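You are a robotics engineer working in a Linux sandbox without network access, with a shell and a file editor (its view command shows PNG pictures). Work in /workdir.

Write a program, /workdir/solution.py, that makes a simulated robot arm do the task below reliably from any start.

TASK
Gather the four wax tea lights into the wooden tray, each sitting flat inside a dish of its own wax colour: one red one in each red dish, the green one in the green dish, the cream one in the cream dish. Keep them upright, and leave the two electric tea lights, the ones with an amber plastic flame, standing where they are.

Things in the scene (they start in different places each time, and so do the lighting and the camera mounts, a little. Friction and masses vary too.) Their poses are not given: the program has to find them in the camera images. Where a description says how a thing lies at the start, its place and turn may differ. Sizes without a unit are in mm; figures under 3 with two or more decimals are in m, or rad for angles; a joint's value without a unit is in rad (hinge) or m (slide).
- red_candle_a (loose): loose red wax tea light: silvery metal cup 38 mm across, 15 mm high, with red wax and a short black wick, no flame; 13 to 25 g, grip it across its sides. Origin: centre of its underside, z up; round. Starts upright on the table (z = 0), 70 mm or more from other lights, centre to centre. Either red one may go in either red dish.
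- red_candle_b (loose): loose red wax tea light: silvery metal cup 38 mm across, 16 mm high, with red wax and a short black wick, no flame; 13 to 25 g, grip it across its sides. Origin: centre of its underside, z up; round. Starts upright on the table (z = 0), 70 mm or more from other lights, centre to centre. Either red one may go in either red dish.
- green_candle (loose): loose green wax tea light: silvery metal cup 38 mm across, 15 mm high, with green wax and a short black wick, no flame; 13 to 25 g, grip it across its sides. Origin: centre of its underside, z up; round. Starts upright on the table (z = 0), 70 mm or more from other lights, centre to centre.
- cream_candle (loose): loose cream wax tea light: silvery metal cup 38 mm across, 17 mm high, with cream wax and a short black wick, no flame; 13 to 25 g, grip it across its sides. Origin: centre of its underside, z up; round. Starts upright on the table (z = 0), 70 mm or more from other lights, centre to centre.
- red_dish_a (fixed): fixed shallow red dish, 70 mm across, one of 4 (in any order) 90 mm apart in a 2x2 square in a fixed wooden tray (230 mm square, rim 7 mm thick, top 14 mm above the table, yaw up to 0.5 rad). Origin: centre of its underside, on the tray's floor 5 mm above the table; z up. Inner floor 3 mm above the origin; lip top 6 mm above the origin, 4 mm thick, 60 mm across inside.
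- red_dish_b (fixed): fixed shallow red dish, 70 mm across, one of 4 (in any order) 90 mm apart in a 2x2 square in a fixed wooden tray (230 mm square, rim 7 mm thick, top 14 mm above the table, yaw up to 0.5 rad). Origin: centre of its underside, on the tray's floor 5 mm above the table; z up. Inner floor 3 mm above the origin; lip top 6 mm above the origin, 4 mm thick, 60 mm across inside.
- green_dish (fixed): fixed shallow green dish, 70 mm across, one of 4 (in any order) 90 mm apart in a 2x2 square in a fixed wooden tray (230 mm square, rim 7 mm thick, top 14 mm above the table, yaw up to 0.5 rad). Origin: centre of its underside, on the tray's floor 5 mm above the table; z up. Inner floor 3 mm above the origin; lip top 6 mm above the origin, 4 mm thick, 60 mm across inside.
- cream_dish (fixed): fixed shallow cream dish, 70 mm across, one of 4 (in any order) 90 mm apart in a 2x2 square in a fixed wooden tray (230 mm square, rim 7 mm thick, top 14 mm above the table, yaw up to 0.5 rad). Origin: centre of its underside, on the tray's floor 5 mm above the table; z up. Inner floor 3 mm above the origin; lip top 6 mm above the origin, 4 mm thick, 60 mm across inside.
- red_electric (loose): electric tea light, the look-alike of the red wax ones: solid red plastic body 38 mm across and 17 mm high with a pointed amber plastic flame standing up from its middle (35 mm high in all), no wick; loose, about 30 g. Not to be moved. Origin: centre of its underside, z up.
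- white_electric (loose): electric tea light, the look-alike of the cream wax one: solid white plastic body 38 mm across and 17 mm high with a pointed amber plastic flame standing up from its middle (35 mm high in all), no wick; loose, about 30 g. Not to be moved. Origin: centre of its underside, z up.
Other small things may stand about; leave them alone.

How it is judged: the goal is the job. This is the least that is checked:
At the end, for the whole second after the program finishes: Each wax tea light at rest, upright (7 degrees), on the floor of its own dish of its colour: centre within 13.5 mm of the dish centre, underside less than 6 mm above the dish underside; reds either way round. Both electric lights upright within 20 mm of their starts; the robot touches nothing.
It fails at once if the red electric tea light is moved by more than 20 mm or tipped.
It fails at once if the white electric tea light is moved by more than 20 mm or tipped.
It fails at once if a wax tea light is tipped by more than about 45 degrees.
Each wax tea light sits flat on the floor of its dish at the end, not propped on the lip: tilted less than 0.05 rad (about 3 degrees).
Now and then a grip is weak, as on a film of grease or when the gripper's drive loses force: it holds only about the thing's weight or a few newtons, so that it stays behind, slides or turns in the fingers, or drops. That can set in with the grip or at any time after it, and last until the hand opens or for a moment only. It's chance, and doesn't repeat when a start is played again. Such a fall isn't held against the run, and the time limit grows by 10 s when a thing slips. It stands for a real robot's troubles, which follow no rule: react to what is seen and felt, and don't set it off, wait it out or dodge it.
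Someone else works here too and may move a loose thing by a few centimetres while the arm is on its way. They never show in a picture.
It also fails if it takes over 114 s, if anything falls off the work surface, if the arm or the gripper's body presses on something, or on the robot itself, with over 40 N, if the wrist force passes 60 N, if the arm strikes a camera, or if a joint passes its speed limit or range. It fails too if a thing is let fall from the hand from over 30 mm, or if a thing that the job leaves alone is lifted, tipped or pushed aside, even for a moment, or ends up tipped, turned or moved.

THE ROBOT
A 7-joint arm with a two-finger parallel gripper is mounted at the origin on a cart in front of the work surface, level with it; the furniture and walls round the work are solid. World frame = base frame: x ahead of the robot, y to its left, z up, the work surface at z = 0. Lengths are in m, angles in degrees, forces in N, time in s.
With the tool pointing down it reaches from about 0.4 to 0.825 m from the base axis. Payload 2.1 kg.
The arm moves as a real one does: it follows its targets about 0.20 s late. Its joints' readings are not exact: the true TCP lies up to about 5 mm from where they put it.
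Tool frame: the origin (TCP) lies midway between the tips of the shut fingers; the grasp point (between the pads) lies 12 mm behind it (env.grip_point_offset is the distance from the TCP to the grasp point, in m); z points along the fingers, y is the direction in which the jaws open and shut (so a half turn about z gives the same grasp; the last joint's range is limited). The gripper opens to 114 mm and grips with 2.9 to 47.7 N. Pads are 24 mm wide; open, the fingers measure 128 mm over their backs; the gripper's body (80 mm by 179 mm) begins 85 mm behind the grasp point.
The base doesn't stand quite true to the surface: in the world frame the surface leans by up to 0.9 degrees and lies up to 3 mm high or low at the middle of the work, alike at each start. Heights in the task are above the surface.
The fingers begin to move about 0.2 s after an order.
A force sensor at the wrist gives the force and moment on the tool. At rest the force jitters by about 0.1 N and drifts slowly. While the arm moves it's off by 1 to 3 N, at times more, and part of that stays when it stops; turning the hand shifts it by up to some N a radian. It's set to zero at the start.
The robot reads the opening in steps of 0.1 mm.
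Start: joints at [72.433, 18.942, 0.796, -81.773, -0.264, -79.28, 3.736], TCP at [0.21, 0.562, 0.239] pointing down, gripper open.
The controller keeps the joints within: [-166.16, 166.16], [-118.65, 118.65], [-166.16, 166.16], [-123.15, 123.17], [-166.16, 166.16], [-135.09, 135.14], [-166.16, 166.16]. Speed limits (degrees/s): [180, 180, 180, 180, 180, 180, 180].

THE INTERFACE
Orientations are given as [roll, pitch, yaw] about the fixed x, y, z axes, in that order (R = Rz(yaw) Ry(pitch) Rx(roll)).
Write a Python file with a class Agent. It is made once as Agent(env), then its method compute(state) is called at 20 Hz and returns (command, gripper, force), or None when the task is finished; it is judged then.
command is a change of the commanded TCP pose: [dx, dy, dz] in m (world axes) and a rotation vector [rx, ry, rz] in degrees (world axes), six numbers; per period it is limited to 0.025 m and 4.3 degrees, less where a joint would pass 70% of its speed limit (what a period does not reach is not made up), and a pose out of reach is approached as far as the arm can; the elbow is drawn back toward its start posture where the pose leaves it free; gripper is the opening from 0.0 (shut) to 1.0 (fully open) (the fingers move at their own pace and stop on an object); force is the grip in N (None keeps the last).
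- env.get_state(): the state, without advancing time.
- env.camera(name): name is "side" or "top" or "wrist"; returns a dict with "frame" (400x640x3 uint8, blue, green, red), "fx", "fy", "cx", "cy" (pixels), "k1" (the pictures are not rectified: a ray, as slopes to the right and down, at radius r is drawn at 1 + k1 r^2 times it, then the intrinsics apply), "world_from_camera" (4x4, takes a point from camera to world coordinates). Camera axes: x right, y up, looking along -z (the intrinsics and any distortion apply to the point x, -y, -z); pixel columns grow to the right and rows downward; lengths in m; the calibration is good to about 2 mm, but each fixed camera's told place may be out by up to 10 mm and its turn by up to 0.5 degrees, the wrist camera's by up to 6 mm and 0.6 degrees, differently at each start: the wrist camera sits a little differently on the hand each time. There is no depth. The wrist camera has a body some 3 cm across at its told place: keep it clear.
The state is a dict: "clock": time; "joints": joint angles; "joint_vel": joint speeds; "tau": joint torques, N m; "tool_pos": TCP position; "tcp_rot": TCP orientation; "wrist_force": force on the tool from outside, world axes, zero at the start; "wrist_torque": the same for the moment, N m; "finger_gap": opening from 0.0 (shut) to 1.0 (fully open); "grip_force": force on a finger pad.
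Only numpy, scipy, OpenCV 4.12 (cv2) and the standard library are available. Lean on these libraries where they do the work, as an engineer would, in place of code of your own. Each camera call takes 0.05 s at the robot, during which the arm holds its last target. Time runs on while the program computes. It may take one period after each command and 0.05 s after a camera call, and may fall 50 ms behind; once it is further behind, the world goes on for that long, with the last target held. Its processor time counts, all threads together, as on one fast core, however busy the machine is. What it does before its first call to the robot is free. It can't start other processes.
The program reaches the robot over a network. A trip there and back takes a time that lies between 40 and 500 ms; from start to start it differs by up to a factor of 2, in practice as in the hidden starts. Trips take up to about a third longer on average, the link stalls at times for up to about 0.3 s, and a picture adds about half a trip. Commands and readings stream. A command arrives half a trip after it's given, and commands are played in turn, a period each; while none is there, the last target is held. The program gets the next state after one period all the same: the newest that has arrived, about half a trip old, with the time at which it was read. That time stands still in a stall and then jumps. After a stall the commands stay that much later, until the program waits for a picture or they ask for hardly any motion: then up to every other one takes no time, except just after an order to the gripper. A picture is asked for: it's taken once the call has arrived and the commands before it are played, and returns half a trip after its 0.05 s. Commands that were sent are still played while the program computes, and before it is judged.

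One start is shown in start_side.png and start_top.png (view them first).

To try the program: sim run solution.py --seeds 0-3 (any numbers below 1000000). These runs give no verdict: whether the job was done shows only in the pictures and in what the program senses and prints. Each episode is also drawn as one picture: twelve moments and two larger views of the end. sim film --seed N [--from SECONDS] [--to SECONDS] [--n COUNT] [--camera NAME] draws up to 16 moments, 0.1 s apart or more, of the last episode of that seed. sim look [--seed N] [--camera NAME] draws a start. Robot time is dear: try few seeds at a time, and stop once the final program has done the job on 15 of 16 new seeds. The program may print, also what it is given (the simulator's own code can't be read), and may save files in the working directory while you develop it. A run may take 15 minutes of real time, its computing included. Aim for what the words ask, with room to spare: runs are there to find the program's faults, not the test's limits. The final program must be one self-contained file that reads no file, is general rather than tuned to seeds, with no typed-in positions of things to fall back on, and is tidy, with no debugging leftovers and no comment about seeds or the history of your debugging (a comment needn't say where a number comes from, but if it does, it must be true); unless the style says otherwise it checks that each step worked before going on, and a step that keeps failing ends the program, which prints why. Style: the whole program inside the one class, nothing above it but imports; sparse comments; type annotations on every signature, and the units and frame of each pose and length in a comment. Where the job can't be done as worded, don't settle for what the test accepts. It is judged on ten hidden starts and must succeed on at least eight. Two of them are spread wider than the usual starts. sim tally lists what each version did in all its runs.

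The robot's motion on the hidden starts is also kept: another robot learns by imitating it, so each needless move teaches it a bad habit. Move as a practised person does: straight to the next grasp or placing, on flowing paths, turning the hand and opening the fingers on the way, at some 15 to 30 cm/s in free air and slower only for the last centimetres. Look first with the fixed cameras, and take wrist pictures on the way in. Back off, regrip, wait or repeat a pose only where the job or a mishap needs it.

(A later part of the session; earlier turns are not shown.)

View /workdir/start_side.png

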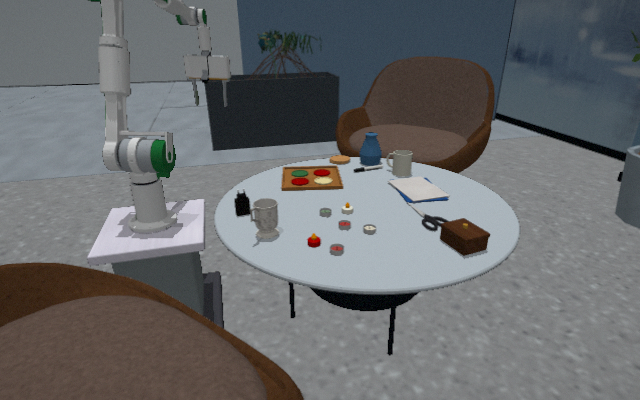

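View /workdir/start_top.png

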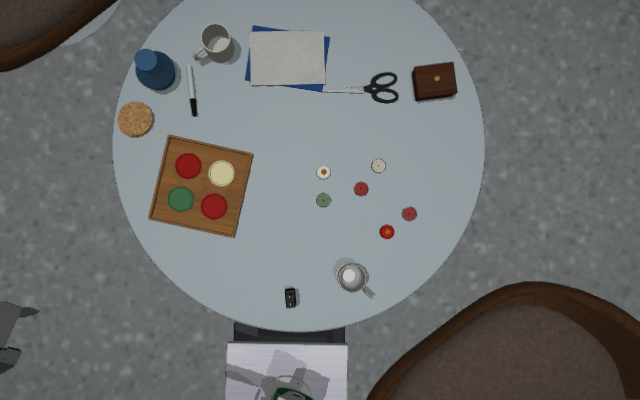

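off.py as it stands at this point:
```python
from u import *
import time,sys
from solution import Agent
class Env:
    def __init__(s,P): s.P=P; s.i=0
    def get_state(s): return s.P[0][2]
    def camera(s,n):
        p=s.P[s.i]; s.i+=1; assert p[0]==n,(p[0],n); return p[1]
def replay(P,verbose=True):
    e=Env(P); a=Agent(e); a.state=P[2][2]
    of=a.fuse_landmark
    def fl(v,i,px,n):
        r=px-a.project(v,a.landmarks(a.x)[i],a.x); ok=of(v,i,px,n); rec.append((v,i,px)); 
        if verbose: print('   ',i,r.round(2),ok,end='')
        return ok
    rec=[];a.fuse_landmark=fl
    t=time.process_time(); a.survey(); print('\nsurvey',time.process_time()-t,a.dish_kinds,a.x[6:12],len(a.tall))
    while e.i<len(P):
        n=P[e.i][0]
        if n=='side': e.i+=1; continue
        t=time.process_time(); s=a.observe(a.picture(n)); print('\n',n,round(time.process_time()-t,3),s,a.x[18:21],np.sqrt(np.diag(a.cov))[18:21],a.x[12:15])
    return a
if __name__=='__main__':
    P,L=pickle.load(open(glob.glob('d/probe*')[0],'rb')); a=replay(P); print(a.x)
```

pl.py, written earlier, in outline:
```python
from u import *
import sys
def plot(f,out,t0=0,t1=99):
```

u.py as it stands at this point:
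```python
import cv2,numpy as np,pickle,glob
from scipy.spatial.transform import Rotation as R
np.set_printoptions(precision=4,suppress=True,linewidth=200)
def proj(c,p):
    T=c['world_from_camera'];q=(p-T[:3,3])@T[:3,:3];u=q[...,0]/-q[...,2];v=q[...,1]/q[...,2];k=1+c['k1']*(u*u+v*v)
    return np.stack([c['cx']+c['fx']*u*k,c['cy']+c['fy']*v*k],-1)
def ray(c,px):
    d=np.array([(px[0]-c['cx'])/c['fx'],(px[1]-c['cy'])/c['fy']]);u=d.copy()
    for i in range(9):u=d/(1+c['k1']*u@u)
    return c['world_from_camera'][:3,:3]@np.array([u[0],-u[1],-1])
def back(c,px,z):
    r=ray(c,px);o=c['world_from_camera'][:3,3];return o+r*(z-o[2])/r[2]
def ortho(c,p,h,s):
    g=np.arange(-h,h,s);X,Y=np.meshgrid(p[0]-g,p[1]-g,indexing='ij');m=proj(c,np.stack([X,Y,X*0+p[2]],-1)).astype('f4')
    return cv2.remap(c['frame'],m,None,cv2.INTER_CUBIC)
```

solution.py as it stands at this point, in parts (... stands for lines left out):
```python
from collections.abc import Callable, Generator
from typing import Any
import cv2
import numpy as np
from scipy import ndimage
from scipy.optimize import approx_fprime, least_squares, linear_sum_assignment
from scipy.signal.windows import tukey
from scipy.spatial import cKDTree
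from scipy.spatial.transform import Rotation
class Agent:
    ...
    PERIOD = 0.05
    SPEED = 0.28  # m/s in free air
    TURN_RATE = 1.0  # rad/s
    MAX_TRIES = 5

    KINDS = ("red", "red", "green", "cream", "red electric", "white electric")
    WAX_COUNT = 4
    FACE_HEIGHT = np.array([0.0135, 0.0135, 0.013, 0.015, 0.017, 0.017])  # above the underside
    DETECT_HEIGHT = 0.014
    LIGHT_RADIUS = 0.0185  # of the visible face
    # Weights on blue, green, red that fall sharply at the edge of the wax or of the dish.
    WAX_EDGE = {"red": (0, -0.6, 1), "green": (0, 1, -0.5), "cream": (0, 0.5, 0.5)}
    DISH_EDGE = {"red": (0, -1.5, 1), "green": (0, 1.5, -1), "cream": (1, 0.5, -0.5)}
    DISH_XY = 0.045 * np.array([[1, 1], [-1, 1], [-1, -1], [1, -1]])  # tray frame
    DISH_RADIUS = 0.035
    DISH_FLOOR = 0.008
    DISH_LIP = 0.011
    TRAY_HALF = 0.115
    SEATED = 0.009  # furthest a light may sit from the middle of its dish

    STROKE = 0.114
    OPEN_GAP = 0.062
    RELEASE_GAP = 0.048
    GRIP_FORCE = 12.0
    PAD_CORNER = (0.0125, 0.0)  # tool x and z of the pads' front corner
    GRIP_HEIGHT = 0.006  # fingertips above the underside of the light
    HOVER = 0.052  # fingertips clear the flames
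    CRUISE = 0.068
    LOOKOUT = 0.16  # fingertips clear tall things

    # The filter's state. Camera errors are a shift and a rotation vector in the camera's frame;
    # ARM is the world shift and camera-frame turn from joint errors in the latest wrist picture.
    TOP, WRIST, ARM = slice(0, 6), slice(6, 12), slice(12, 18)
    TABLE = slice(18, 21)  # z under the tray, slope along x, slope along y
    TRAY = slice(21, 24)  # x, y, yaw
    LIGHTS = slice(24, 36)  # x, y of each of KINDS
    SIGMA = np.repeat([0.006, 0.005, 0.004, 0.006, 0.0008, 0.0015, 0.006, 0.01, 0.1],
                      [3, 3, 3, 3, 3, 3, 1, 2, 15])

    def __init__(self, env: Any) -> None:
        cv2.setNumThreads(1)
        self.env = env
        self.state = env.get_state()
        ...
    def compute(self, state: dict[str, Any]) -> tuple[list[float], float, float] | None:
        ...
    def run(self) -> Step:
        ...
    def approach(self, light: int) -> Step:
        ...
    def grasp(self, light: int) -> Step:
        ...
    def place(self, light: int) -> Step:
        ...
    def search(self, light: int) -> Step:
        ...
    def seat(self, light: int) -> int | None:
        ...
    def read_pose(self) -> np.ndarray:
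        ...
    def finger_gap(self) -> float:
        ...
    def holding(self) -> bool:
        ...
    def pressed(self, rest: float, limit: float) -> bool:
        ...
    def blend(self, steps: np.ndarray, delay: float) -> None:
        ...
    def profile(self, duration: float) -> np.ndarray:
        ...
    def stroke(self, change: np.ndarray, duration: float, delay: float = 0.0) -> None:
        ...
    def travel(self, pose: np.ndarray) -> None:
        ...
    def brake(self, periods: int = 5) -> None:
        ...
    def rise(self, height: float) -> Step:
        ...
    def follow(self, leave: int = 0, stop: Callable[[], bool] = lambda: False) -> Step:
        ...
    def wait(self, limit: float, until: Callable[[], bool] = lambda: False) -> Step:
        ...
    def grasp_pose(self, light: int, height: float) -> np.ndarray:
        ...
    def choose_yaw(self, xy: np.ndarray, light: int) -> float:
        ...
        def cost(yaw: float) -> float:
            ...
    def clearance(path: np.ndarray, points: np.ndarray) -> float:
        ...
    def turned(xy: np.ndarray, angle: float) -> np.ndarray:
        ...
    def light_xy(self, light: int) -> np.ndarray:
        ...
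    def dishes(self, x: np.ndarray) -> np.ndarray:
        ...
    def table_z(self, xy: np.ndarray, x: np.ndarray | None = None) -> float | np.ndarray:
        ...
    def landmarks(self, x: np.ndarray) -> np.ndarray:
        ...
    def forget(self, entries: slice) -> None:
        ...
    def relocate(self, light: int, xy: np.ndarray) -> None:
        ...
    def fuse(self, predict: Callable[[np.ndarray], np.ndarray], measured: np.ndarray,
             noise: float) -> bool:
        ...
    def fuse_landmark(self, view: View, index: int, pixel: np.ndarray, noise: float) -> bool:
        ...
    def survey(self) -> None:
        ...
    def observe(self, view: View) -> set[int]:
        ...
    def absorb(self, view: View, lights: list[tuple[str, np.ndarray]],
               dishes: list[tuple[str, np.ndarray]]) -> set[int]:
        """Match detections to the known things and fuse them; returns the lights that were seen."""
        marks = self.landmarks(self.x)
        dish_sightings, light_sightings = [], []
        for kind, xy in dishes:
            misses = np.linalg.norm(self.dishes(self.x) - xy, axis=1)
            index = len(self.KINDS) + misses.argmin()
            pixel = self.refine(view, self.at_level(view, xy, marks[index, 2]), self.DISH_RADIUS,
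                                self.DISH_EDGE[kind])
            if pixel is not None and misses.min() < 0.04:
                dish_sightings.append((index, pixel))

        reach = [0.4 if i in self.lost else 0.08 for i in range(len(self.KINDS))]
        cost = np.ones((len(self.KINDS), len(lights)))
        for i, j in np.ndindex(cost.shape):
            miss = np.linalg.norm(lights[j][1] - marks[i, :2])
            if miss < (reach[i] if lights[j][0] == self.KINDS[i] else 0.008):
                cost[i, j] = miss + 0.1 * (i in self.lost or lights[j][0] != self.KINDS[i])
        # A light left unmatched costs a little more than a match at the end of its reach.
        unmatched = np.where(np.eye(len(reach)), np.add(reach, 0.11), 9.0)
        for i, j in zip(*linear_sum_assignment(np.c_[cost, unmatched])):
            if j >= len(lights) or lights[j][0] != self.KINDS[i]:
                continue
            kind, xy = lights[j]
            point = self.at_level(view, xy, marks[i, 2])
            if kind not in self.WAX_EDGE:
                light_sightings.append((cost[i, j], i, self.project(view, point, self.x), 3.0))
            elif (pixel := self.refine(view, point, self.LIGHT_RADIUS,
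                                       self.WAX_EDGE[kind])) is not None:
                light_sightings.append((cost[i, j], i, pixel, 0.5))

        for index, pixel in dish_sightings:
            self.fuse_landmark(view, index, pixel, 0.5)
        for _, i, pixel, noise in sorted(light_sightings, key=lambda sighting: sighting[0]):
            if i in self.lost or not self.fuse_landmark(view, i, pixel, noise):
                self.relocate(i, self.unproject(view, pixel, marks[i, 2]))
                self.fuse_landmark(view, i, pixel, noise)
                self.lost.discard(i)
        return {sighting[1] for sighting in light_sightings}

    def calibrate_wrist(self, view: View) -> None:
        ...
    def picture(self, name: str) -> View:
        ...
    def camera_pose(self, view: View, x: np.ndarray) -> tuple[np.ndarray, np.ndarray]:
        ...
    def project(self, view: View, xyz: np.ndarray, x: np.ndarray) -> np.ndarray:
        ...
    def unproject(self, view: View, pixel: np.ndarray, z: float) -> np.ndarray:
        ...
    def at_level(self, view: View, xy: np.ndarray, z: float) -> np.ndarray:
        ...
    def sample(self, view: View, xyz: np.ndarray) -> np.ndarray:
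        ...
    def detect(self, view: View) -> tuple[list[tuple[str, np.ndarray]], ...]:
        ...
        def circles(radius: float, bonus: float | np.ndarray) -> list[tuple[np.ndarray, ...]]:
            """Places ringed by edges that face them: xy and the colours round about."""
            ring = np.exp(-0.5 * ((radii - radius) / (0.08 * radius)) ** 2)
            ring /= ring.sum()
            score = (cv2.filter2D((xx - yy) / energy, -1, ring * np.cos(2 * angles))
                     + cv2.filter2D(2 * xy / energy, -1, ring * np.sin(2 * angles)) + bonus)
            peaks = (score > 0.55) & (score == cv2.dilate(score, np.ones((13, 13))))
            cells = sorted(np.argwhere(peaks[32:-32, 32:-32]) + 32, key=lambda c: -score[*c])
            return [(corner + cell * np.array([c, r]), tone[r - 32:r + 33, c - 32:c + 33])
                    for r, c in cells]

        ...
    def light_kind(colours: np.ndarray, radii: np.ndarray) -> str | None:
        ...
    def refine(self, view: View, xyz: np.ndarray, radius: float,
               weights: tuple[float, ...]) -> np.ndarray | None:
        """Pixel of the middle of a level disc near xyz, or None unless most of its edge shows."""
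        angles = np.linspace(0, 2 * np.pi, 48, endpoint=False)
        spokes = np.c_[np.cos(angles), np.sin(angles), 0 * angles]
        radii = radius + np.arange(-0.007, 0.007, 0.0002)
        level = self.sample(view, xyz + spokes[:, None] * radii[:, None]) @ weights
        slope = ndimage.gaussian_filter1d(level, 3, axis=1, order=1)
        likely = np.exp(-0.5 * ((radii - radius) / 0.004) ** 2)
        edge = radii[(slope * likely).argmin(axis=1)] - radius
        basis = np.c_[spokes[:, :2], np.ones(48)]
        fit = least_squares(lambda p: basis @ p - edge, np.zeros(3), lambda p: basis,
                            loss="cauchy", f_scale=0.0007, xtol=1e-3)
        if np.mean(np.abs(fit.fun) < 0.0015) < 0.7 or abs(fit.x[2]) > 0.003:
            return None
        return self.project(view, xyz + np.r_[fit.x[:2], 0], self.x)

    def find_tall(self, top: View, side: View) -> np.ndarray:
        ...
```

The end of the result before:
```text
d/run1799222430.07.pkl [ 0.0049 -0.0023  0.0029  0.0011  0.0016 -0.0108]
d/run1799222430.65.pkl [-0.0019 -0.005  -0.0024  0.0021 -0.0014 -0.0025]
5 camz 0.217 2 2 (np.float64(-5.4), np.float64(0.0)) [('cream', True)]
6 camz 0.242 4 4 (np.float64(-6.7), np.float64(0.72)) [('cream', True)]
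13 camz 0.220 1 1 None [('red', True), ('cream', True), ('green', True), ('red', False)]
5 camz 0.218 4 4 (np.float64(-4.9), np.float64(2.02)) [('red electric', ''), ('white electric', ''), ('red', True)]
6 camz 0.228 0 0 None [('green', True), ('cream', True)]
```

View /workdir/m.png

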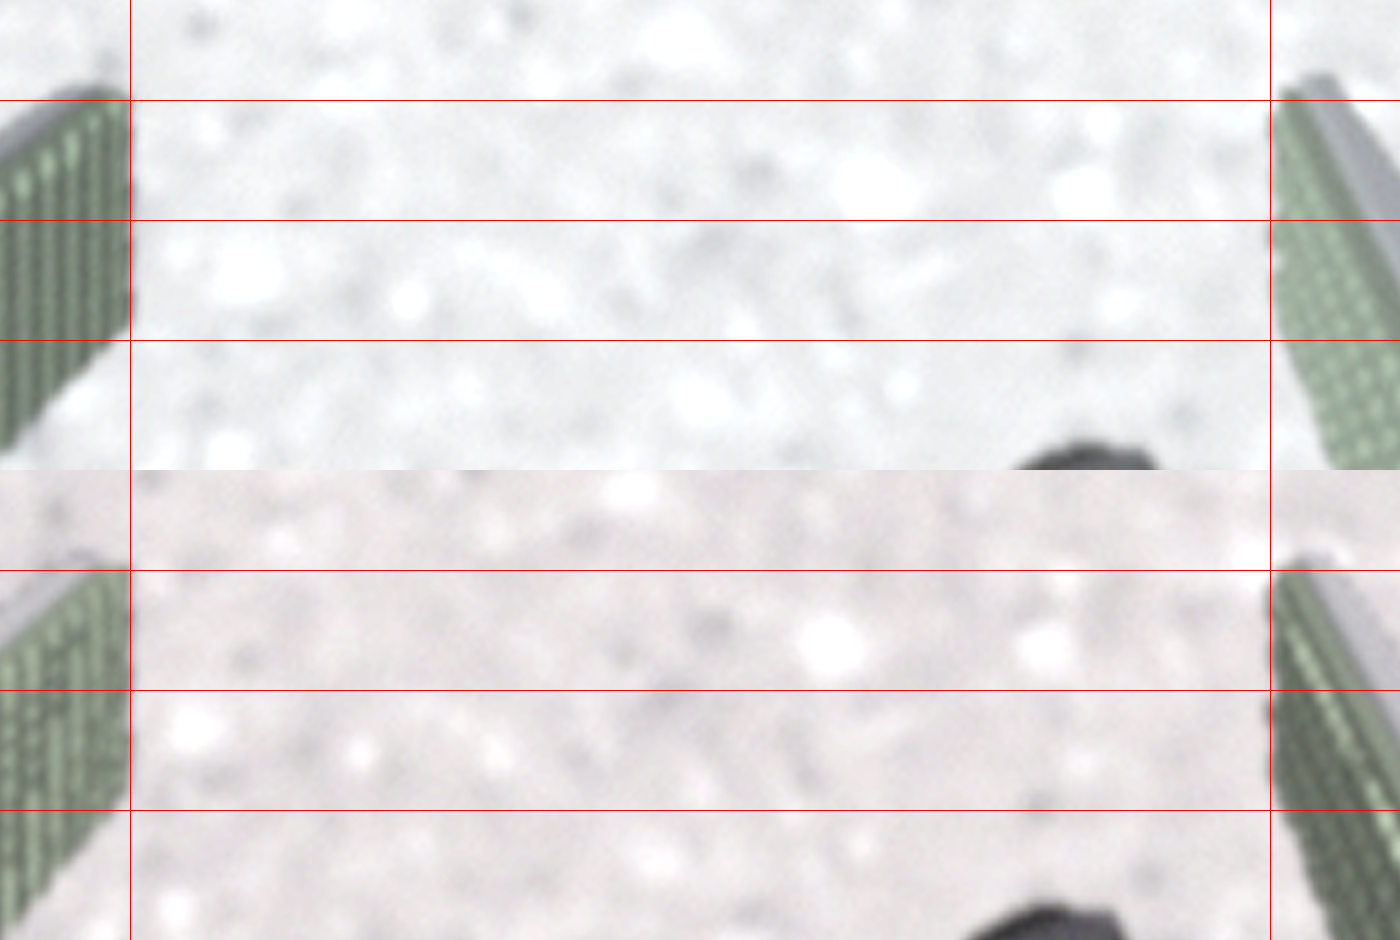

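```bash
cd /workdir; cat solution.py wrap.txt | sed 's/TOUCH = False/TOUCH = True/' > dev.py; sim run dev.py --seeds 15,20,52,71,76 | grep -v 'wrist saw'
```

```text
seed 15: ran (46.18 s, 0.12 s of it while the program computed)
  peaks (forces smoothed over 0.04 s; joint_speed as a share of its limit): {'wrist_N': 7.07, 'joint_speed': 0.19}
  printed:
      wrist [ 5.2 -2.2  5. ] tall 159
    TOUCH [ 0.55 -0.02] err 2.4 z -1.9
      t=8.05 grasp 2 True off [0. 0.] h 8.2 gap 37.4 xyerr [-0.1 -1.3]
      t=10.94 place 2 dist 4.0 set()
    TOUCH [ 0.52 -0.18] err 3.4 z -1.5
      t=17.38 grasp 0 True off [0. 0.] h 9.2 gap 37.0 xyerr [-1.4  0. ]
      t=21.57 place 0 dist 3.5 set()
    TOUCH [ 0.66 -0.21] err 6.1 z -0.7
      t=27.43 grasp 3 True off [0. 0.] h 12.2 gap 37.0 xyerr [-0.  -0.5]
      t=32.18 place 3 dist 3.1 set()
    TOUCH [ 0.44 -0.39] err 4.4 z -1.2
      t=39.37 grasp 1 True off [0. 0.] h 10.8 gap 37.1 xyerr [-0.2  0.4]
      t=44.57 place 1 dist 0.5 set()
    All four wax lights were seen seated in their dishes.
    /workdir/d/run1799222587.54.pkl
seed 20: ran (46.73 s, 0.12 s of it while the program computed)
  peaks (forces smoothed over 0.04 s; joint_speed as a share of its limit): {'wrist_N': 12.46, 'joint_speed': 0.22}; upsets: ['red_candle_a was moved 26 mm at 3.0 s']
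  printed:
      wrist [-0.2 -2.1  3.6] tall 89
    The red light has moved.
    TOUCH [ 0.44 -0.13] err 2.8 z -1.8
      t=8.91 grasp 1 True off [0. 0.] h 8.6 gap 37.0 xyerr [-0.3 -1.5]
      t=12.16 place 1 dist 1.0 set()
    TOUCH [ 0.67 -0.05] err 3.7 z -1.3
      t=17.66 grasp 3 True off [0. 0.] h 9.2 gap 37.6 xyerr [-0.6  0. ]
      t=21.26 place 3 dist 1.3 set()
    TOUCH [ 0.68 -0.18] err 4.3 z -0.8
      t=27.17 grasp 2 True off [0. 0.] h 10.6 gap 37.3 xyerr [ 0.1 -0.3]
      t=30.77 place 2 dist 1.0 set()
    TOUCH [ 0.36 -0.26] err 4.3 z -1.8
    The fingers met something on the way down.
      t=36.41 grasp 0 False off [0. 0.] h 11.6 gap 61.9 xyerr [-2.8  2. ]
    TOUCH [ 0.36 -0.26] err 4.2 z -1.8
      t=40.80 grasp 0 True off [0. 0.] h 10.4 gap 37.1 xyerr [-0.   0.4]
      t=45.04 place 0 dist 0.6 set()
    All four wax lights were seen seated in their dishes.
    /workdir/d/run1799222587.41.pkl
seed 52: ran (44.67 s, 0.12 s of it while the program computed)
  peaks (forces smoothed over 0.04 s; joint_speed as a share of its limit): {'wrist_N': 13.16, 'joint_speed': 0.31}
  printed:
      wrist [ 0.8 -3.8 -4.1] tall 295
    TOUCH [ 0.55 -0.12] err 2.7 z -1.4
      t=8.25 grasp 3 True off [0. 0.] h 8.9 gap 37.0 xyerr [ 0.3 -1.8]
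      t=11.95 place 3 dist 1.6 set()
    TOUCH [ 0.63 -0.15] err 3.8 z -1.1
      t=17.92 grasp 1 True off [0. 0.] h 8.7 gap 37.1 xyerr [-1.4  0.5]
      t=21.87 place 1 dist 2.8 set()
    TOUCH [ 0.52 -0.22] err 4.1 z -1.3
      t=27.84 grasp 0 True off [0. 0.] h 9.8 gap 37.1 xyerr [-0.1  0. ]
      t=32.04 place 0 dist 0.5 set()
    TOUCH [ 0.46 -0.27] err 3.7 z -1.4
      t=38.58 grasp 2 True off [0. 0.] h 9.7 gap 37.3 xyerr [-0.1  0.1]
      t=43.08 place 2 dist 1.0 set()
    All four wax lights were seen seated in their dishes.
    /workdir/d/run1799222587.24.pkl
seed 71: ran (45.02 s, 0.14 s of it while the program computed)
  peaks (forces smoothed over 0.04 s; joint_speed as a share of its limit): {'wrist_N': 7.38, 'joint_speed': 0.22}; upsets: ['red_candle_a was moved 26 mm at 3.7 s']
  printed:
      wrist [-0.1 -3.5  0.2] tall 127
    TOUCH [ 0.47 -0.15] err 4.7 z -1.7
      t=7.79 grasp 2 True off [0. 0.] h 10.6 gap 37.1 xyerr [-0.7 -1.7]
      t=11.59 place 2 dist 0.4 {2}
    TOUCH [ 0.46 -0.28] err 5.0 z -1.4
      t=18.32 grasp 0 True off [0. 0.] h 10.6 gap 37.4 xyerr [-1.3  0.2]
      t=22.32 place 0 dist 2.2 set()
    TOUCH [ 0.63 -0.31] err 5.2 z -0.5
      t=27.95 grasp 3 True off [0. 0.] h 10.8 gap 37.4 xyerr [-0.5 -0.2]
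      t=32.35 place 3 dist 1.4 set()
    TOUCH [ 0.51 -0.37] err 5.9 z -0.9
      t=38.51 grasp 1 True off [0. 0.] h 12.5 gap 37.0 xyerr [-0.  -0.4]
      t=43.07 place 1 dist 1.2 set()
    All four wax lights were seen seated in their dishes.
    /workdir/d/run1799222587.18.pkl
seed 76: ran (43.83 s, 0.12 s of it while the program computed)
  peaks (forces smoothed over 0.04 s; joint_speed as a share of its limit): {'wrist_N': 9.58, 'joint_speed': 0.19}; upsets: ['red_candle_a was moved 20 mm at 4.2 s']
  printed:
      wrist [ 2.7 -3.7  1.8] tall 197
    The red light has moved.
    TOUCH [ 0.54 -0.03] err 3.3 z -1.9
      t=9.34 grasp 0 True off [0. 0.] h 9.5 gap 37.3 xyerr [-0.1 -1.2]
      t=12.54 place 0 dist 1.2 set()
    TOUCH [ 0.56 -0.18] err 6.0 z -1.3
      t=17.82 grasp 3 True off [0. 0.] h 12.1 gap 37.3 xyerr [-1.  -0.5]
      t=21.98 place 3 dist 2.0 set()
    TOUCH [ 0.48 -0.34] err 8.2 z -1.1
      t=27.10 grasp 2 True off [0. 0.] h 14.7 gap 37.4 xyerr [ 0.  -0.3]
      t=31.69 place 2 dist 1.4 set()
    TOUCH [ 0.57 -0.43] err 8.1 z -0.5
      t=37.12 grasp 1 True off [0. 0.] h 14.4 gap 37.0 xyerr [-0.2  0.2]
      t=42.23 place 1 dist 2.0 set()
    All four wax lights were seen seated in their dishes.
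    /workdir/d/run1799222644.56.pkl
seed 15 drawn, picture: /workdir/pics/film_8_15.png
seed 20 drawn, picture: /workdir/pics/film_8_20.png
seed 52 drawn, picture: /workdir/pics/film_8_52.png
seed 71 drawn, picture: /workdir/pics/film_8_71.png
seed 76 drawn, picture: /workdir/pics/film_8_76.png
5 run
```

```bash
cd /workdir; python3 - <<'E'
s=open('solution.py').read()
a=s.index("        likely = np.exp");b=s.index("        return self.project(view, xyz + np.r_[fit.x[:2]")
s=s[:a]+'''        fall = -slope * np.exp(-0.5 * ((radii - radius) / 0.005) ** 2)
        edge, strength = radii[fall.argmax(axis=1)] - radius, fall.max(axis=1)
        basis = np.c_[spokes[:, :2], np.ones(48)]
        fit = least_squares(lambda p: basis @ p - edge, np.zeros(3), lambda p: basis,
                            loss="cauchy", f_scale=0.0007, xtol=1e-3)
        good = (np.abs(fit.fun) < 0.0015) & (strength > 0.2 * np.median(strength))
        self.dbg = good.mean(), fit.x[2]
        if good.mean() < 0.7 or abs(fit.x[2]) > 0.003:
            return None
'''+s[b:]
open('solution.py','w').write(s)
E
cat > cal.py <<'E'
from off import *
from scipy.optimize import least_squares
runs=[]
for f in sorted(glob.glob('d/run*'))[2:7]:
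    P,L,(xf,ev)=pickle.load(open(f,'rb'))
    e=Env(P); a=Agent(e); a.state=P[2][2]; rec=[]
    of=a.fuse; 
    def fz(pr,m,n):
        if len(m)==4: rec.append(('f',m))
        return of(pr,m,n)
    a.fuse=fz; a.survey(); x0=a.x.copy()
    obs=[]
    for k in range(3,len(P)):
        if P[k][0]!='wrist': continue
        e.i=k; v=a.picture('wrist'); a.x=P[k][3]['x'].copy(); a.x[12:18]=0; a.support=P[k][3]['support']
        li,di=a.detect(v); m=a.landmarks(a.x); cam=v['world_from_camera'][:3,3]
        S=[]
        for kind,xy in di:
            i=6+np.linalg.norm(m[6:,:2]-xy,axis=1).argmin(); px=a.refine(v,a.at_level(v,xy,m[i,2]),.035,a.DISH_EDGE[kind])
            if px is not None: S.append((i,px,a.dbg,np.linalg.norm(cam[:2]-xy)/cam[2]))
        if len(S)>1:
            def res(p):
                x=a.x.copy();x[21:24]=p[:3];x[18]=p[3];x[19:21]=0;mm=a.landmarks(x);return np.ravel([a.project(v,mm[s[0]],x)-s[1] for s in S])
            r=least_squares(res,np.r_[a.x[21:24],0]);print('  ',k,'dish z %.1f res %.2f'%(r.x[3]*1000,np.abs(r.fun).max()),[(a.dish_kinds[s[0]-6][0],round(float(s[2][0]),2),round(float(s[3]),2)) for s in S])
        for kk,i,xy0,z in ev:
            if kk==k:
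                xy=min(li,key=lambda l:np.linalg.norm(l[1]-xy0))[1]; a.refine(v,a.at_level(v,xy,z+a.FACE_HEIGHT[i]),.0185,a.WAX_EDGE[a.KINDS[i]])
                print('  ',k,a.KINDS[i],'good %.2f dr %.2f tan %.2f'%(a.dbg[0],a.dbg[1]*1000,np.linalg.norm(cam[:2]-xy)/cam[2]))
    print(f,xf[6:12],x0[6:12],xf[18:24])
    runs+=[(*xy,z) for _,_,xy,z in ev]
r=np.array(runs);A=np.c_[np.ones(len(r)),r[:,:2]-[.55,0]];c=np.linalg.lstsq(A,r[:,2])[0];print(c,(A@c-r[:,2]).std())
E
python3 cal.py
```

```text
   3 dish z -3.8 res 0.00 [('r', 1.0, 0.26), ('g', 1.0, 0.12)]
   4 green good 1.00 dr -1.98 tan 0.29
   5 dish z -5.1 res 0.20 [('r', 1.0, 0.33), ('c', 1.0, 0.1), ('r', 1.0, 0.47), ('g', 0.96, 0.35)]
   6 dish z -5.3 res 0.17 [('r', 1.0, 0.29), ('c', 1.0, 0.09), ('r', 1.0, 0.43), ('g', 1.0, 0.32)]
   7 red good 1.00 dr -1.61 tan 0.32
   8 dish z -5.1 res 0.02 [('r', 1.0, 0.15), ('c', 1.0, 0.55), ('r', 0.94, 0.36)]
   9 cream good 1.00 dr -1.81 tan 0.29
   10 dish z -5.2 res 0.00 [('r', 1.0, 0.47), ('c', 0.96, 0.36)]
   11 red good 1.00 dr -1.84 tan 0.32
d/run1799222587.18.pkl [ 0.0029 -0.0042  0.001  -0.0032 -0.0149  0.0033] [-0.0001 -0.0035  0.0002  0.0015 -0.0004 -0.0039] [-0.0058  0.0051  0.0012  0.6023  0.0699 -3.0077]
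   3 dish z -6.2 res 0.09 [('r', 1.0, 0.13), ('r', 1.0, 0.24), ('g', 1.0, 0.17), ('c', 0.98, 0.26)]
   4 cream good 0.98 dr -1.64 tan 0.30
   5 dish z -6.4 res 0.15 [('r', 1.0, 0.24), ('g', 1.0, 0.35), ('c', 1.0, 0.36), ('r', 0.75, 0.23)]
   6 red good 1.00 dr -1.92 tan 0.35
   7 dish z -6.7 res 0.24 [('r', 1.0, 0.39), ('g', 1.0, 0.75), ('r', 0.94, 0.37)]
   8 red good 1.00 dr -1.58 tan 0.31
   9 dish z -6.8 res 0.00 [('r', 0.96, 0.37), ('r', 0.75, 0.69)]
   10 green good 0.90 dr -1.80 tan 0.32
   11 dish z -6.8 res 0.11 [('r', 1.0, 0.28), ('r', 1.0, 0.66), ('g', 0.94, 0.36)]
d/run1799222587.24.pkl [ 0.002  -0.0039 -0.0038  0.0002 -0.0062  0.0002] [ 0.0008 -0.0038 -0.0041  0.0015 -0.0003 -0.0026] [-0.0067 -0.0063 -0.0034  0.4692  0.2013  2.6507]
   3 dish z -5.6 res 0.15 [('r', 1.0, 0.3), ('g', 1.0, 0.24), ('r', 1.0, 0.22), ('c', 1.0, 0.11)]
   5 red good 0.94 dr -1.92 tan 0.40
   6 dish z -6.2 res 0.36 [('g', 1.0, 0.1), ('r', 1.0, 0.59), ('r', 0.96, 0.37), ('c', 1.0, 0.48)]
   7 cream good 0.81 dr -1.49 tan 0.30
   8 dish z -6.0 res 0.34 [('g', 1.0, 0.52), ('c', 0.96, 0.36), ('r', 0.73, 0.76)]
   9 green good 0.77 dr -1.94 tan 0.31
   10 dish z -5.9 res 0.00 [('c', 0.94, 0.6), ('g', 0.96, 0.36)]
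   11 red good 0.98 dr -1.59 tan 0.33
   12 red good 0.94 dr -1.53 tan 0.36
   13 dish z -5.8 res 0.11 [('r', 1.0, 0.53), ('g', 1.0, 0.39), ('c', 1.0, 0.05), ('r', 0.98, 0.36)]
d/run1799222587.41.pkl [ 0.0004 -0.0024  0.0038 -0.0008 -0.0025  0.0049] [-0.0002 -0.0021  0.0036  0.0011  0.0005  0.0026] [-0.0062  0.0018 -0.0012  0.4987  0.0962 -3.1176]
   4 green good 0.96 dr -2.09 tan 0.29
   5 dish z -4.5 res 0.10 [('c', 1.0, 0.78), ('r', 1.0, 0.41), ('g', 1.0, 0.36)]
   6 red good 1.00 dr -1.91 tan 0.34
   7 dish z -4.6 res 0.06 [('r', 1.0, 0.36), ('c', 1.0, 0.38), ('g', 1.0, 0.21)]
   8 cream good 1.00 dr -1.83 tan 0.30
   9 dish z -4.2 res 0.16 [('g', 1.0, 0.63), ('c', 0.96, 0.36), ('r', 1.0, 0.24)]
   10 red good 1.00 dr -1.70 tan 0.34
d/run1799222587.54.pkl [ 0.0061 -0.0018  0.0052  0.0031 -0.0018 -0.0005] [ 0.0052 -0.0022  0.005   0.0011  0.0027 -0.0016] [-0.0046 -0.0074  0.0031  0.5733  0.2384  2.6904]
   3 dish z -5.1 res 0.00 [('c', 1.0, 0.13), ('r', 0.88, 0.14)]
   4 dish z -7.6 res 0.00 [('r', 1.0, 0.71), ('g', 1.0, 0.78)]
   5 red good 1.00 dr -2.15 tan 0.33
   6 dish z -4.3 res 0.22 [('r', 1.0, 0.53), ('g', 1.0, 0.13), ('c', 0.88, 0.62), ('r', 0.9, 0.37)]
   7 cream good 0.94 dr -2.01 tan 0.31
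   8 dish z -4.3 res 0.04 [('g', 1.0, 0.34), ('r', 1.0, 0.49), ('r', 1.0, 0.08), ('c', 0.96, 0.36)]
   9 green good 0.79 dr -2.20 tan 0.32
   10 dish z -4.6 res 0.00 [('g', 0.94, 0.37), ('r', 0.79, 0.62)]
   11 red good 1.00 dr -1.65 tan 0.32
   12 dish z -5.5 res 0.41 [('g', 1.0, 0.49), ('r', 0.94, 0.36), ('c', 0.73, 0.75)]
d/run1799222644.56.pkl [ 0.0052 -0.0038  0.0025  0.0005 -0.0108  0.0034] [ 0.0027 -0.0037  0.0018  0.0017  0.0014 -0.0001] [-0.0051  0.0028  0.0054  0.5911  0.1603 -2.9234]
[-0.0019  0.0041 -0.0032] 4.941187924652546e-05
```

```bash
cd /workdir; cat > cal2.py <<'E'
from off import *
import itertools,multiprocessing as mp
def truth(xy): return -.0019+.0041*(xy[0]-.55)-.0032*xy[1]
def rep(f,padz,dface,sl,sz,cls=Agent):
    P,L,xf=pickle.load(open(f,'rb'))
    class A(cls):
        PAD_CORNER=(.0125,padz);FACE_HEIGHT=cls.FACE_HEIGHT+dface*np.array([1,1,1,1,0,0]);SIGMA=cls.SIGMA.copy()
    A.SIGMA[19:21]=sl;A.SIGMA[18]=sz
    e=Env(P); a=A(e); a.state=P[2][2]; a.survey(); err=[]
    for k in range(3,len(P)):
        e.i=k;st=P[k][3]
        for i in st['lost']: a.relocate(i,st['x'][24+2*i:26+2*i]);a.lost.add(i)
        a.observe(a.picture(P[k][0]))
        xy=P[k][2]['tool_pos'][:2]
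        if k>3 and not st['lost']: err.append(a.table_z(xy)-a.x[14]-truth(xy))
    return np.array(err)*1000,a.x[10]
def job(p):
    r=[rep(f,*p) for f in sorted(glob.glob('d/run*'))];e=np.concatenate([x[0] for x in r])
    return p,e.mean().round(2),e.std().round(2),np.abs(e).max().round(2),np.array([x[1] for x in r])
if __name__=='__main__':
    with mp.Pool(4) as p:
        for r in p.imap(job,list(itertools.product([-.0025],[0,-.002,-.004],[.01,.004],[.005,.002]))): print(*r)
E
OMP_NUM_THREADS=1 OPENBLAS_NUM_THREADS=1 python3 cal2.py
python3 -c "
from pl import *
pics('d/run1799222587.18.pkl','m2.png')"
```

View /workdir/m2.png

```text
(-0.0025, 0, 0.01, 0.005) -1.96 1.33 5.4 [-0.0022 -0.0096 -0.0161 -0.0062 -0.0024 -0.003  -0.0106]
(-0.0025, 0, 0.01, 0.002) -1.67 1.46 5.31 [-0.002  -0.0094 -0.0157 -0.0032 -0.0032 -0.0013 -0.0111]
(-0.0025, 0, 0.004, 0.005) -1.85 1.07 4.4 [-0.0028 -0.0103 -0.0137 -0.0031 -0.0022 -0.0012 -0.0097]
(-0.0025, 0, 0.004, 0.002) -1.54 1.14 4.48 [-0.0026 -0.0099 -0.016  -0.0033 -0.0036 -0.0013 -0.0108]
(-0.0025, -0.002, 0.01, 0.005) -0.89 1.06 3.81 [-0.0008 -0.0129 -0.0132 -0.0043 -0.004  -0.0041 -0.0112]
(-0.0025, -0.002, 0.01, 0.002) -0.51 1.13 3.41 [-0.0007 -0.014  -0.0139 -0.0046 -0.0043 -0.0036 -0.0119]
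(-0.0025, -0.002, 0.004, 0.005) -1.03 0.84 2.98 [-0.0014 -0.0129 -0.0138 -0.0039 -0.005  -0.0033 -0.011 ]
(-0.0025, -0.002, 0.004, 0.002) -0.75 0.89 2.78 [-0.0014 -0.0123 -0.0147 -0.0054 -0.0045 -0.0047 -0.0113]
(-0.0025, -0.004, 0.01, 0.005) 0.34 0.99 2.42 [ 0.0005 -0.0176 -0.0118 -0.0049 -0.0048 -0.0066 -0.0126]
(-0.0025, -0.004, 0.01, 0.002) 0.67 1.02 2.23 [ 0.0006 -0.017  -0.0119 -0.0054 -0.004  -0.006  -0.0126]
(-0.0025, -0.004, 0.004, 0.005) -0.09 0.88 2.57 [-0.0003 -0.0175 -0.0124 -0.0085 -0.0066 -0.0066 -0.0113]
(-0.0025, -0.004, 0.004, 0.002) 0.11 0.83 2.25 [-0.0003 -0.017  -0.0126 -0.0055 -0.0058 -0.0074 -0.0123]
```

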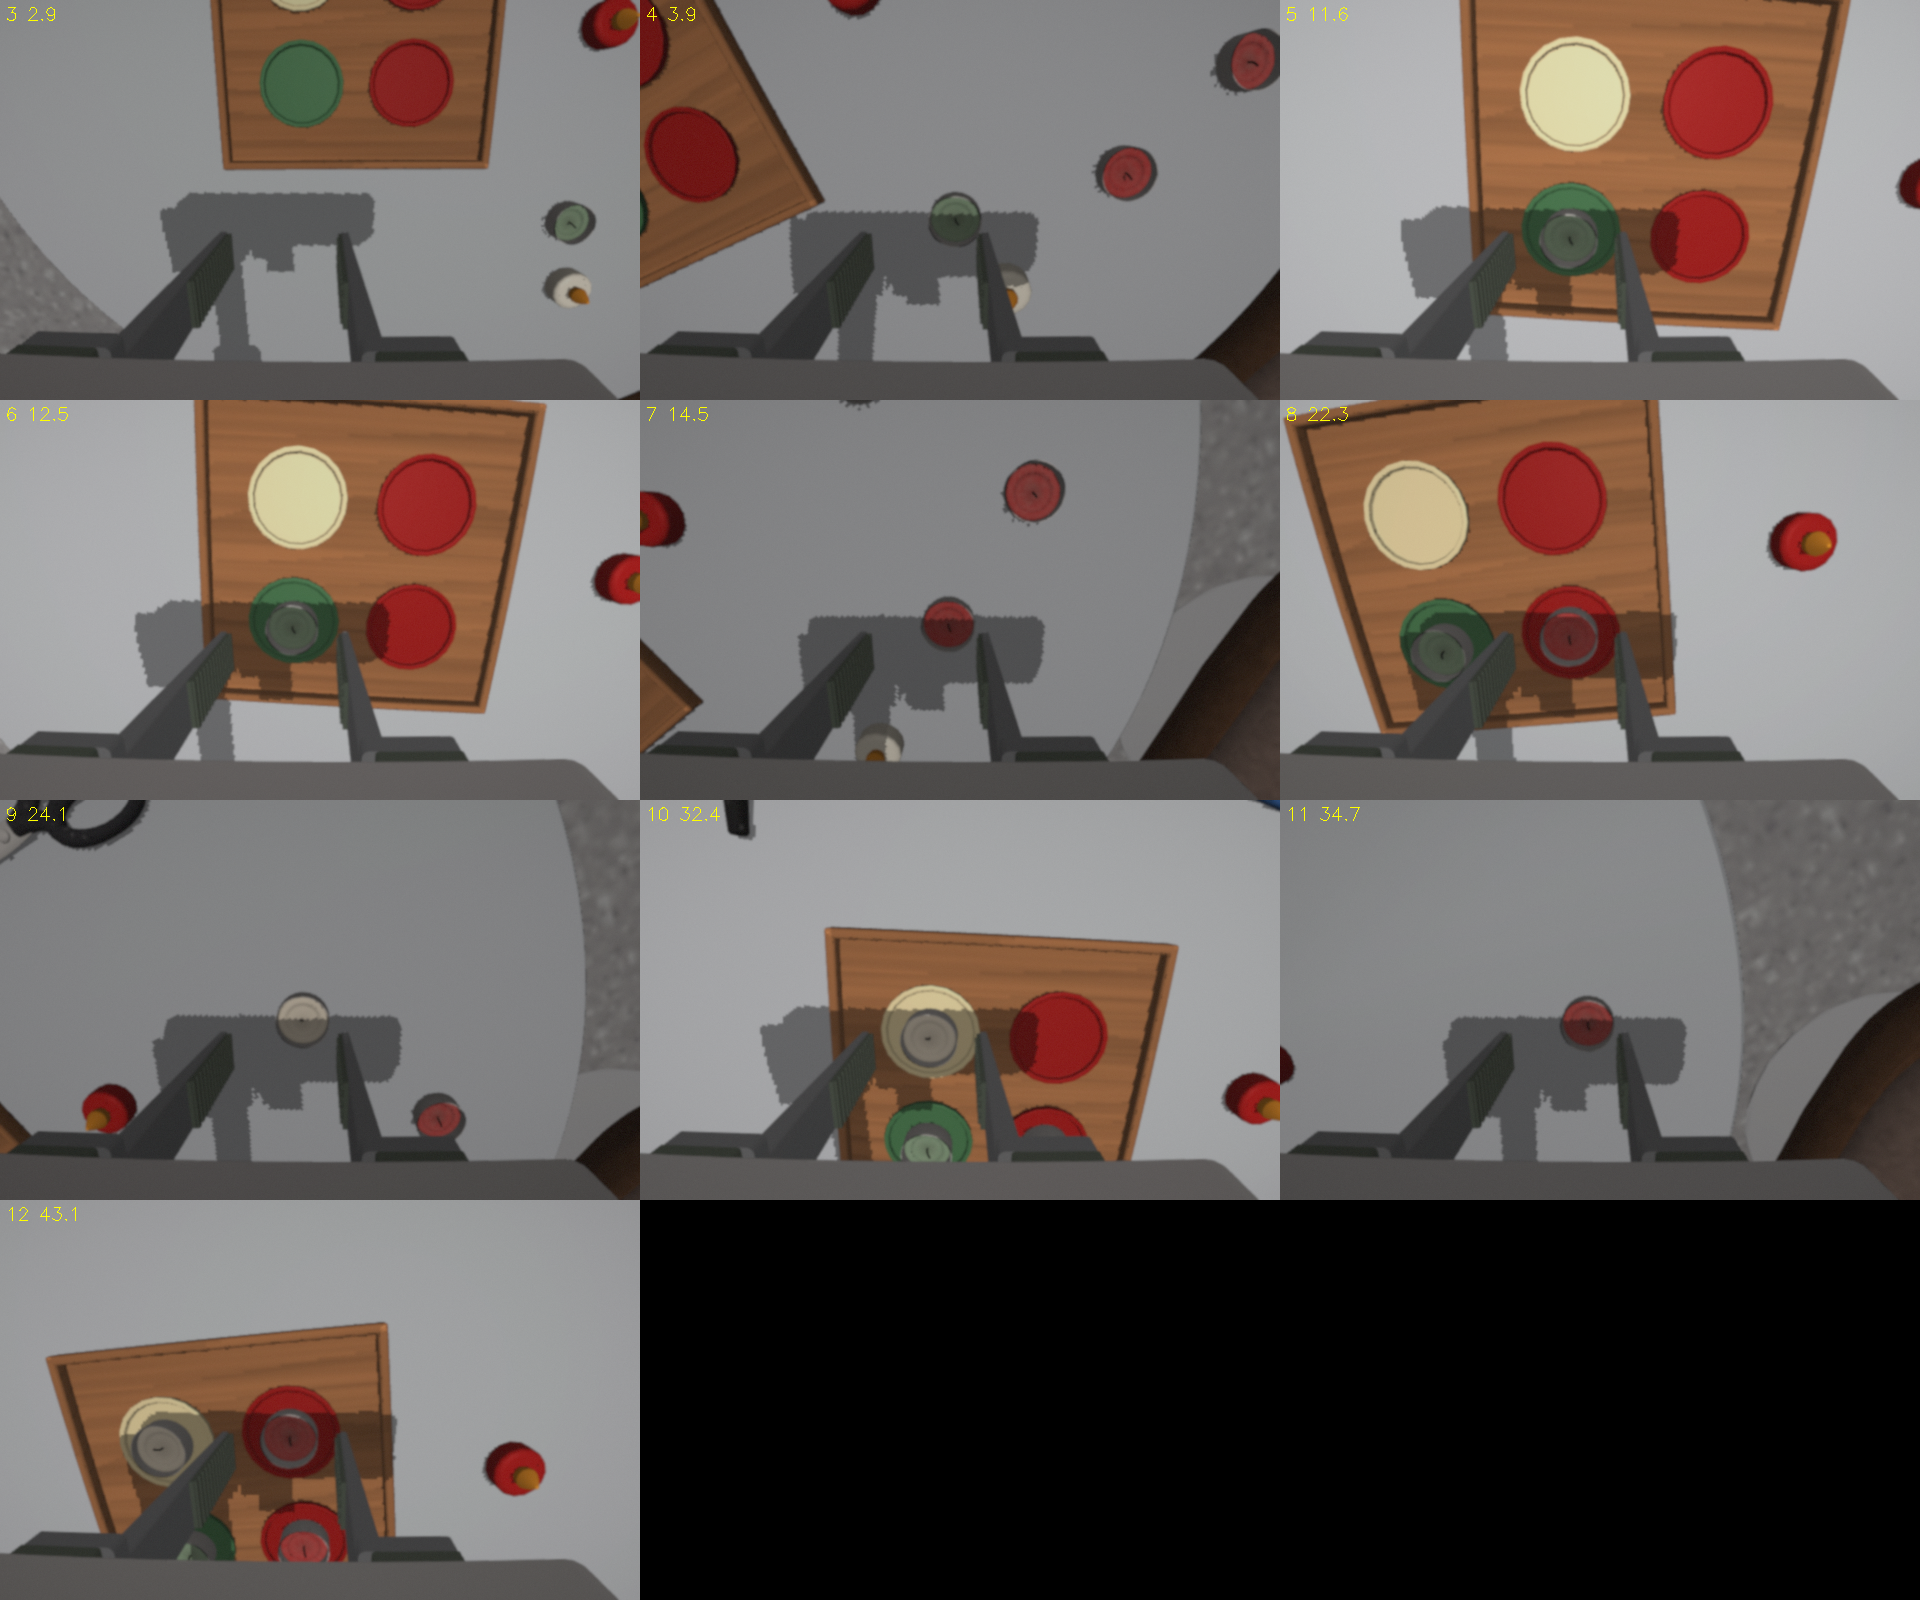

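```bash
cd /workdir; python3 - <<'E'
s=open('solution.py').read()
s=s.replace("[0.0135, 0.0135, 0.013, 0.015, 0.017, 0.017]","[0.01, 0.01, 0.0095, 0.0115, 0.017, 0.017]")
s=s.replace("PAD_CORNER = (0.0125, 0.0)  # tool x and z of the pads' front corner","PAD_CORNER = (0.0125, -0.0025)  # tool x and z of the pads' visible front corner")
s=s.replace("0.0008, 0.0015, 0.006, 0.01, 0.1]","0.0008, 0.0015, 0.003, 0.004, 0.1]")
s=s.replace("    LIGHT_RADIUS = 0.0185  # of the visible face\n","    LIGHT_RADIUS = 0.0183\n    WAX_RADIUS = 0.0168  # of the wax that shows inside the cup\n")
s=s.replace("self.refine(view, point, self.LIGHT_RADIUS,","self.refine(view, point, self.WAX_RADIUS,")
s=s.replace("DETECT_HEIGHT = 0.014","DETECT_HEIGHT = 0.012")
open('solution.py','w').write(s)
E
cat > mar.py <<'E'
from u import *
import sys
src=open('solution.py').read()
src=src.replace("            cells = sorted(","            self.sc.append((score,corner,tone))\n            cells = sorted(").replace("        if good.mean() <","        self.dbg=good.mean(),fit.x[2]\n        if good.mean() <")
exec(src)
from off import Env
rows=[];tiles=[]
for f in sorted(glob.glob('d/run*'))[int(sys.argv[1]) if len(sys.argv)>1 else 0:]:
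    P,L,xf=pickle.load(open(f,'rb'))
    e=Env(P); a=Agent(e); a.sc=[]; a.state=P[2][2]; a.survey()
    t=P[0][1]['frame'].copy();e.i=0;v=a.picture('top')
    for p in a.tall: cv2.circle(t,tuple(a.project(v,np.r_[p,0],a.x).astype(int)),1,(255,0,255),-1)
    tiles.append(t[:350,100:510])
    for k in range(3,len(P)):
        e.i=k;st=P[k][3]
        for i in st['lost']: a.relocate(i,st['x'][24+2*i:26+2*i]);a.lost.add(i)
        a.sc=[];v=a.picture(P[k][0]);seen=a.observe(v)
        xy=P[k][2]['tool_pos'][:2];d=np.linalg.norm(a.x[24:32].reshape(-1,2)-xy,axis=1);i=d.argmin()
        if P[k][0]=='wrist' and d[i]<.07 and k>3:
            sc,corner,tone=a.sc[0];c,r=((a.light_xy(i)-corner)/.0015).round().astype(int);w=sc[r-5:r+6,c-5:c+6];dr,dc=np.unravel_index(w.argmax(),w.shape);r+=dr-5;c+=dc-5
            col=tone[r-32:r+33,c-32:c+33];rad=np.hypot(*np.mgrid[-32:33,-32:33])*.0015
            b,g,rr=np.median(col[(rad>.009)&(rad<.014)],0);core=col[rad<.007];ar=np.median(col[(rad>.027)&(rad<.046),1])
            a.refine(v,a.landmarks(a.x)[i],a.WAX_RADIUS,a.WAX_EDGE[a.KINDS[i]])
            rows.append((a.KINDS[i],a.support[i]>0,i in seen,f[-9:-4],k,np.array([w.max(),rr-g,g-b,g,g-ar,g-core[:,1].min(),np.percentile(core[:,1:].min(1)-core[:,0],85)-(min(g,rr)-b),a.dbg[0],a.dbg[1]*1000])))
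np.set_printoptions(precision=2)
print('score r-g g-b lum rel wick flame good dr')
for kind in ('red','green','cream'):
  for ind in (False,True):
    m=np.array([r[5] for r in rows if r[0]==kind and r[1]==ind]);print(kind,ind,len(m),'\n ',m.min(0),'\n ',m.max(0))
for r in rows:
    if not r[2]: print(r)
while len(tiles)%4: tiles.append(tiles[0]*0)
cv2.imwrite('m.png',np.vstack([np.hstack(tiles[i:i+4]) for i in range(0,len(tiles),4)]))
E
python3 mar.py
```

View /workdir/m.png

```text
score r-g g-b lum rel wick flame good dr
red False 17 
  [ 0.89  0.5   0.02 -1.24 -1.04  0.09  0.01  0.81 -0.05] 
  [ 0.99  0.83  0.06 -0.72 -0.67  0.46  0.04  1.    0.62]
red True 14 
  [ 0.78  0.62  0.04 -1.29 -0.42  0.21  0.01  0.88 -0.16] 
  [ 0.88  0.8   0.07 -0.81 -0.11  0.38  0.04  1.    0.48]
green False 7 
  [ 0.74 -0.12  0.13 -0.65 -0.6   0.15  0.01  0.71 -0.18] 
  [ 0.92 -0.1   0.2  -0.24 -0.2   0.48  0.02  0.98  0.43]
green True 8 
  [ 0.65 -0.11  0.17 -0.71  0.12  0.26  0.01  0.65 -0.42] 
  [ 0.8  -0.08  0.19 -0.3   0.26  0.53  0.02  1.    0.78]
cream False 7 
  [ 0.69  0.06  0.09 -0.36 -0.14  0.32  0.    0.6   0.2 ] 
  [0.85 0.07 0.11 0.05 0.32 0.64 0.01 1.   0.63]
cream True 9 
  [ 0.72  0.03  0.1  -0.38  0.14  0.27  0.    0.69 -0.07] 
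  [0.85 0.07 0.11 0.07 0.6  0.56 0.01 1.   0.57]
('cream', np.True_, False, '87.41', 8, array([0.8 , 0.07, 0.11, 0.07, 0.56, 0.43, 0.  , 0.69, 0.26]))
('green', np.True_, False, '44.56', 10, array([ 0.78, -0.11,  0.17, -0.33,  0.26,  0.44,  0.02,  0.83,  0.78]))
```

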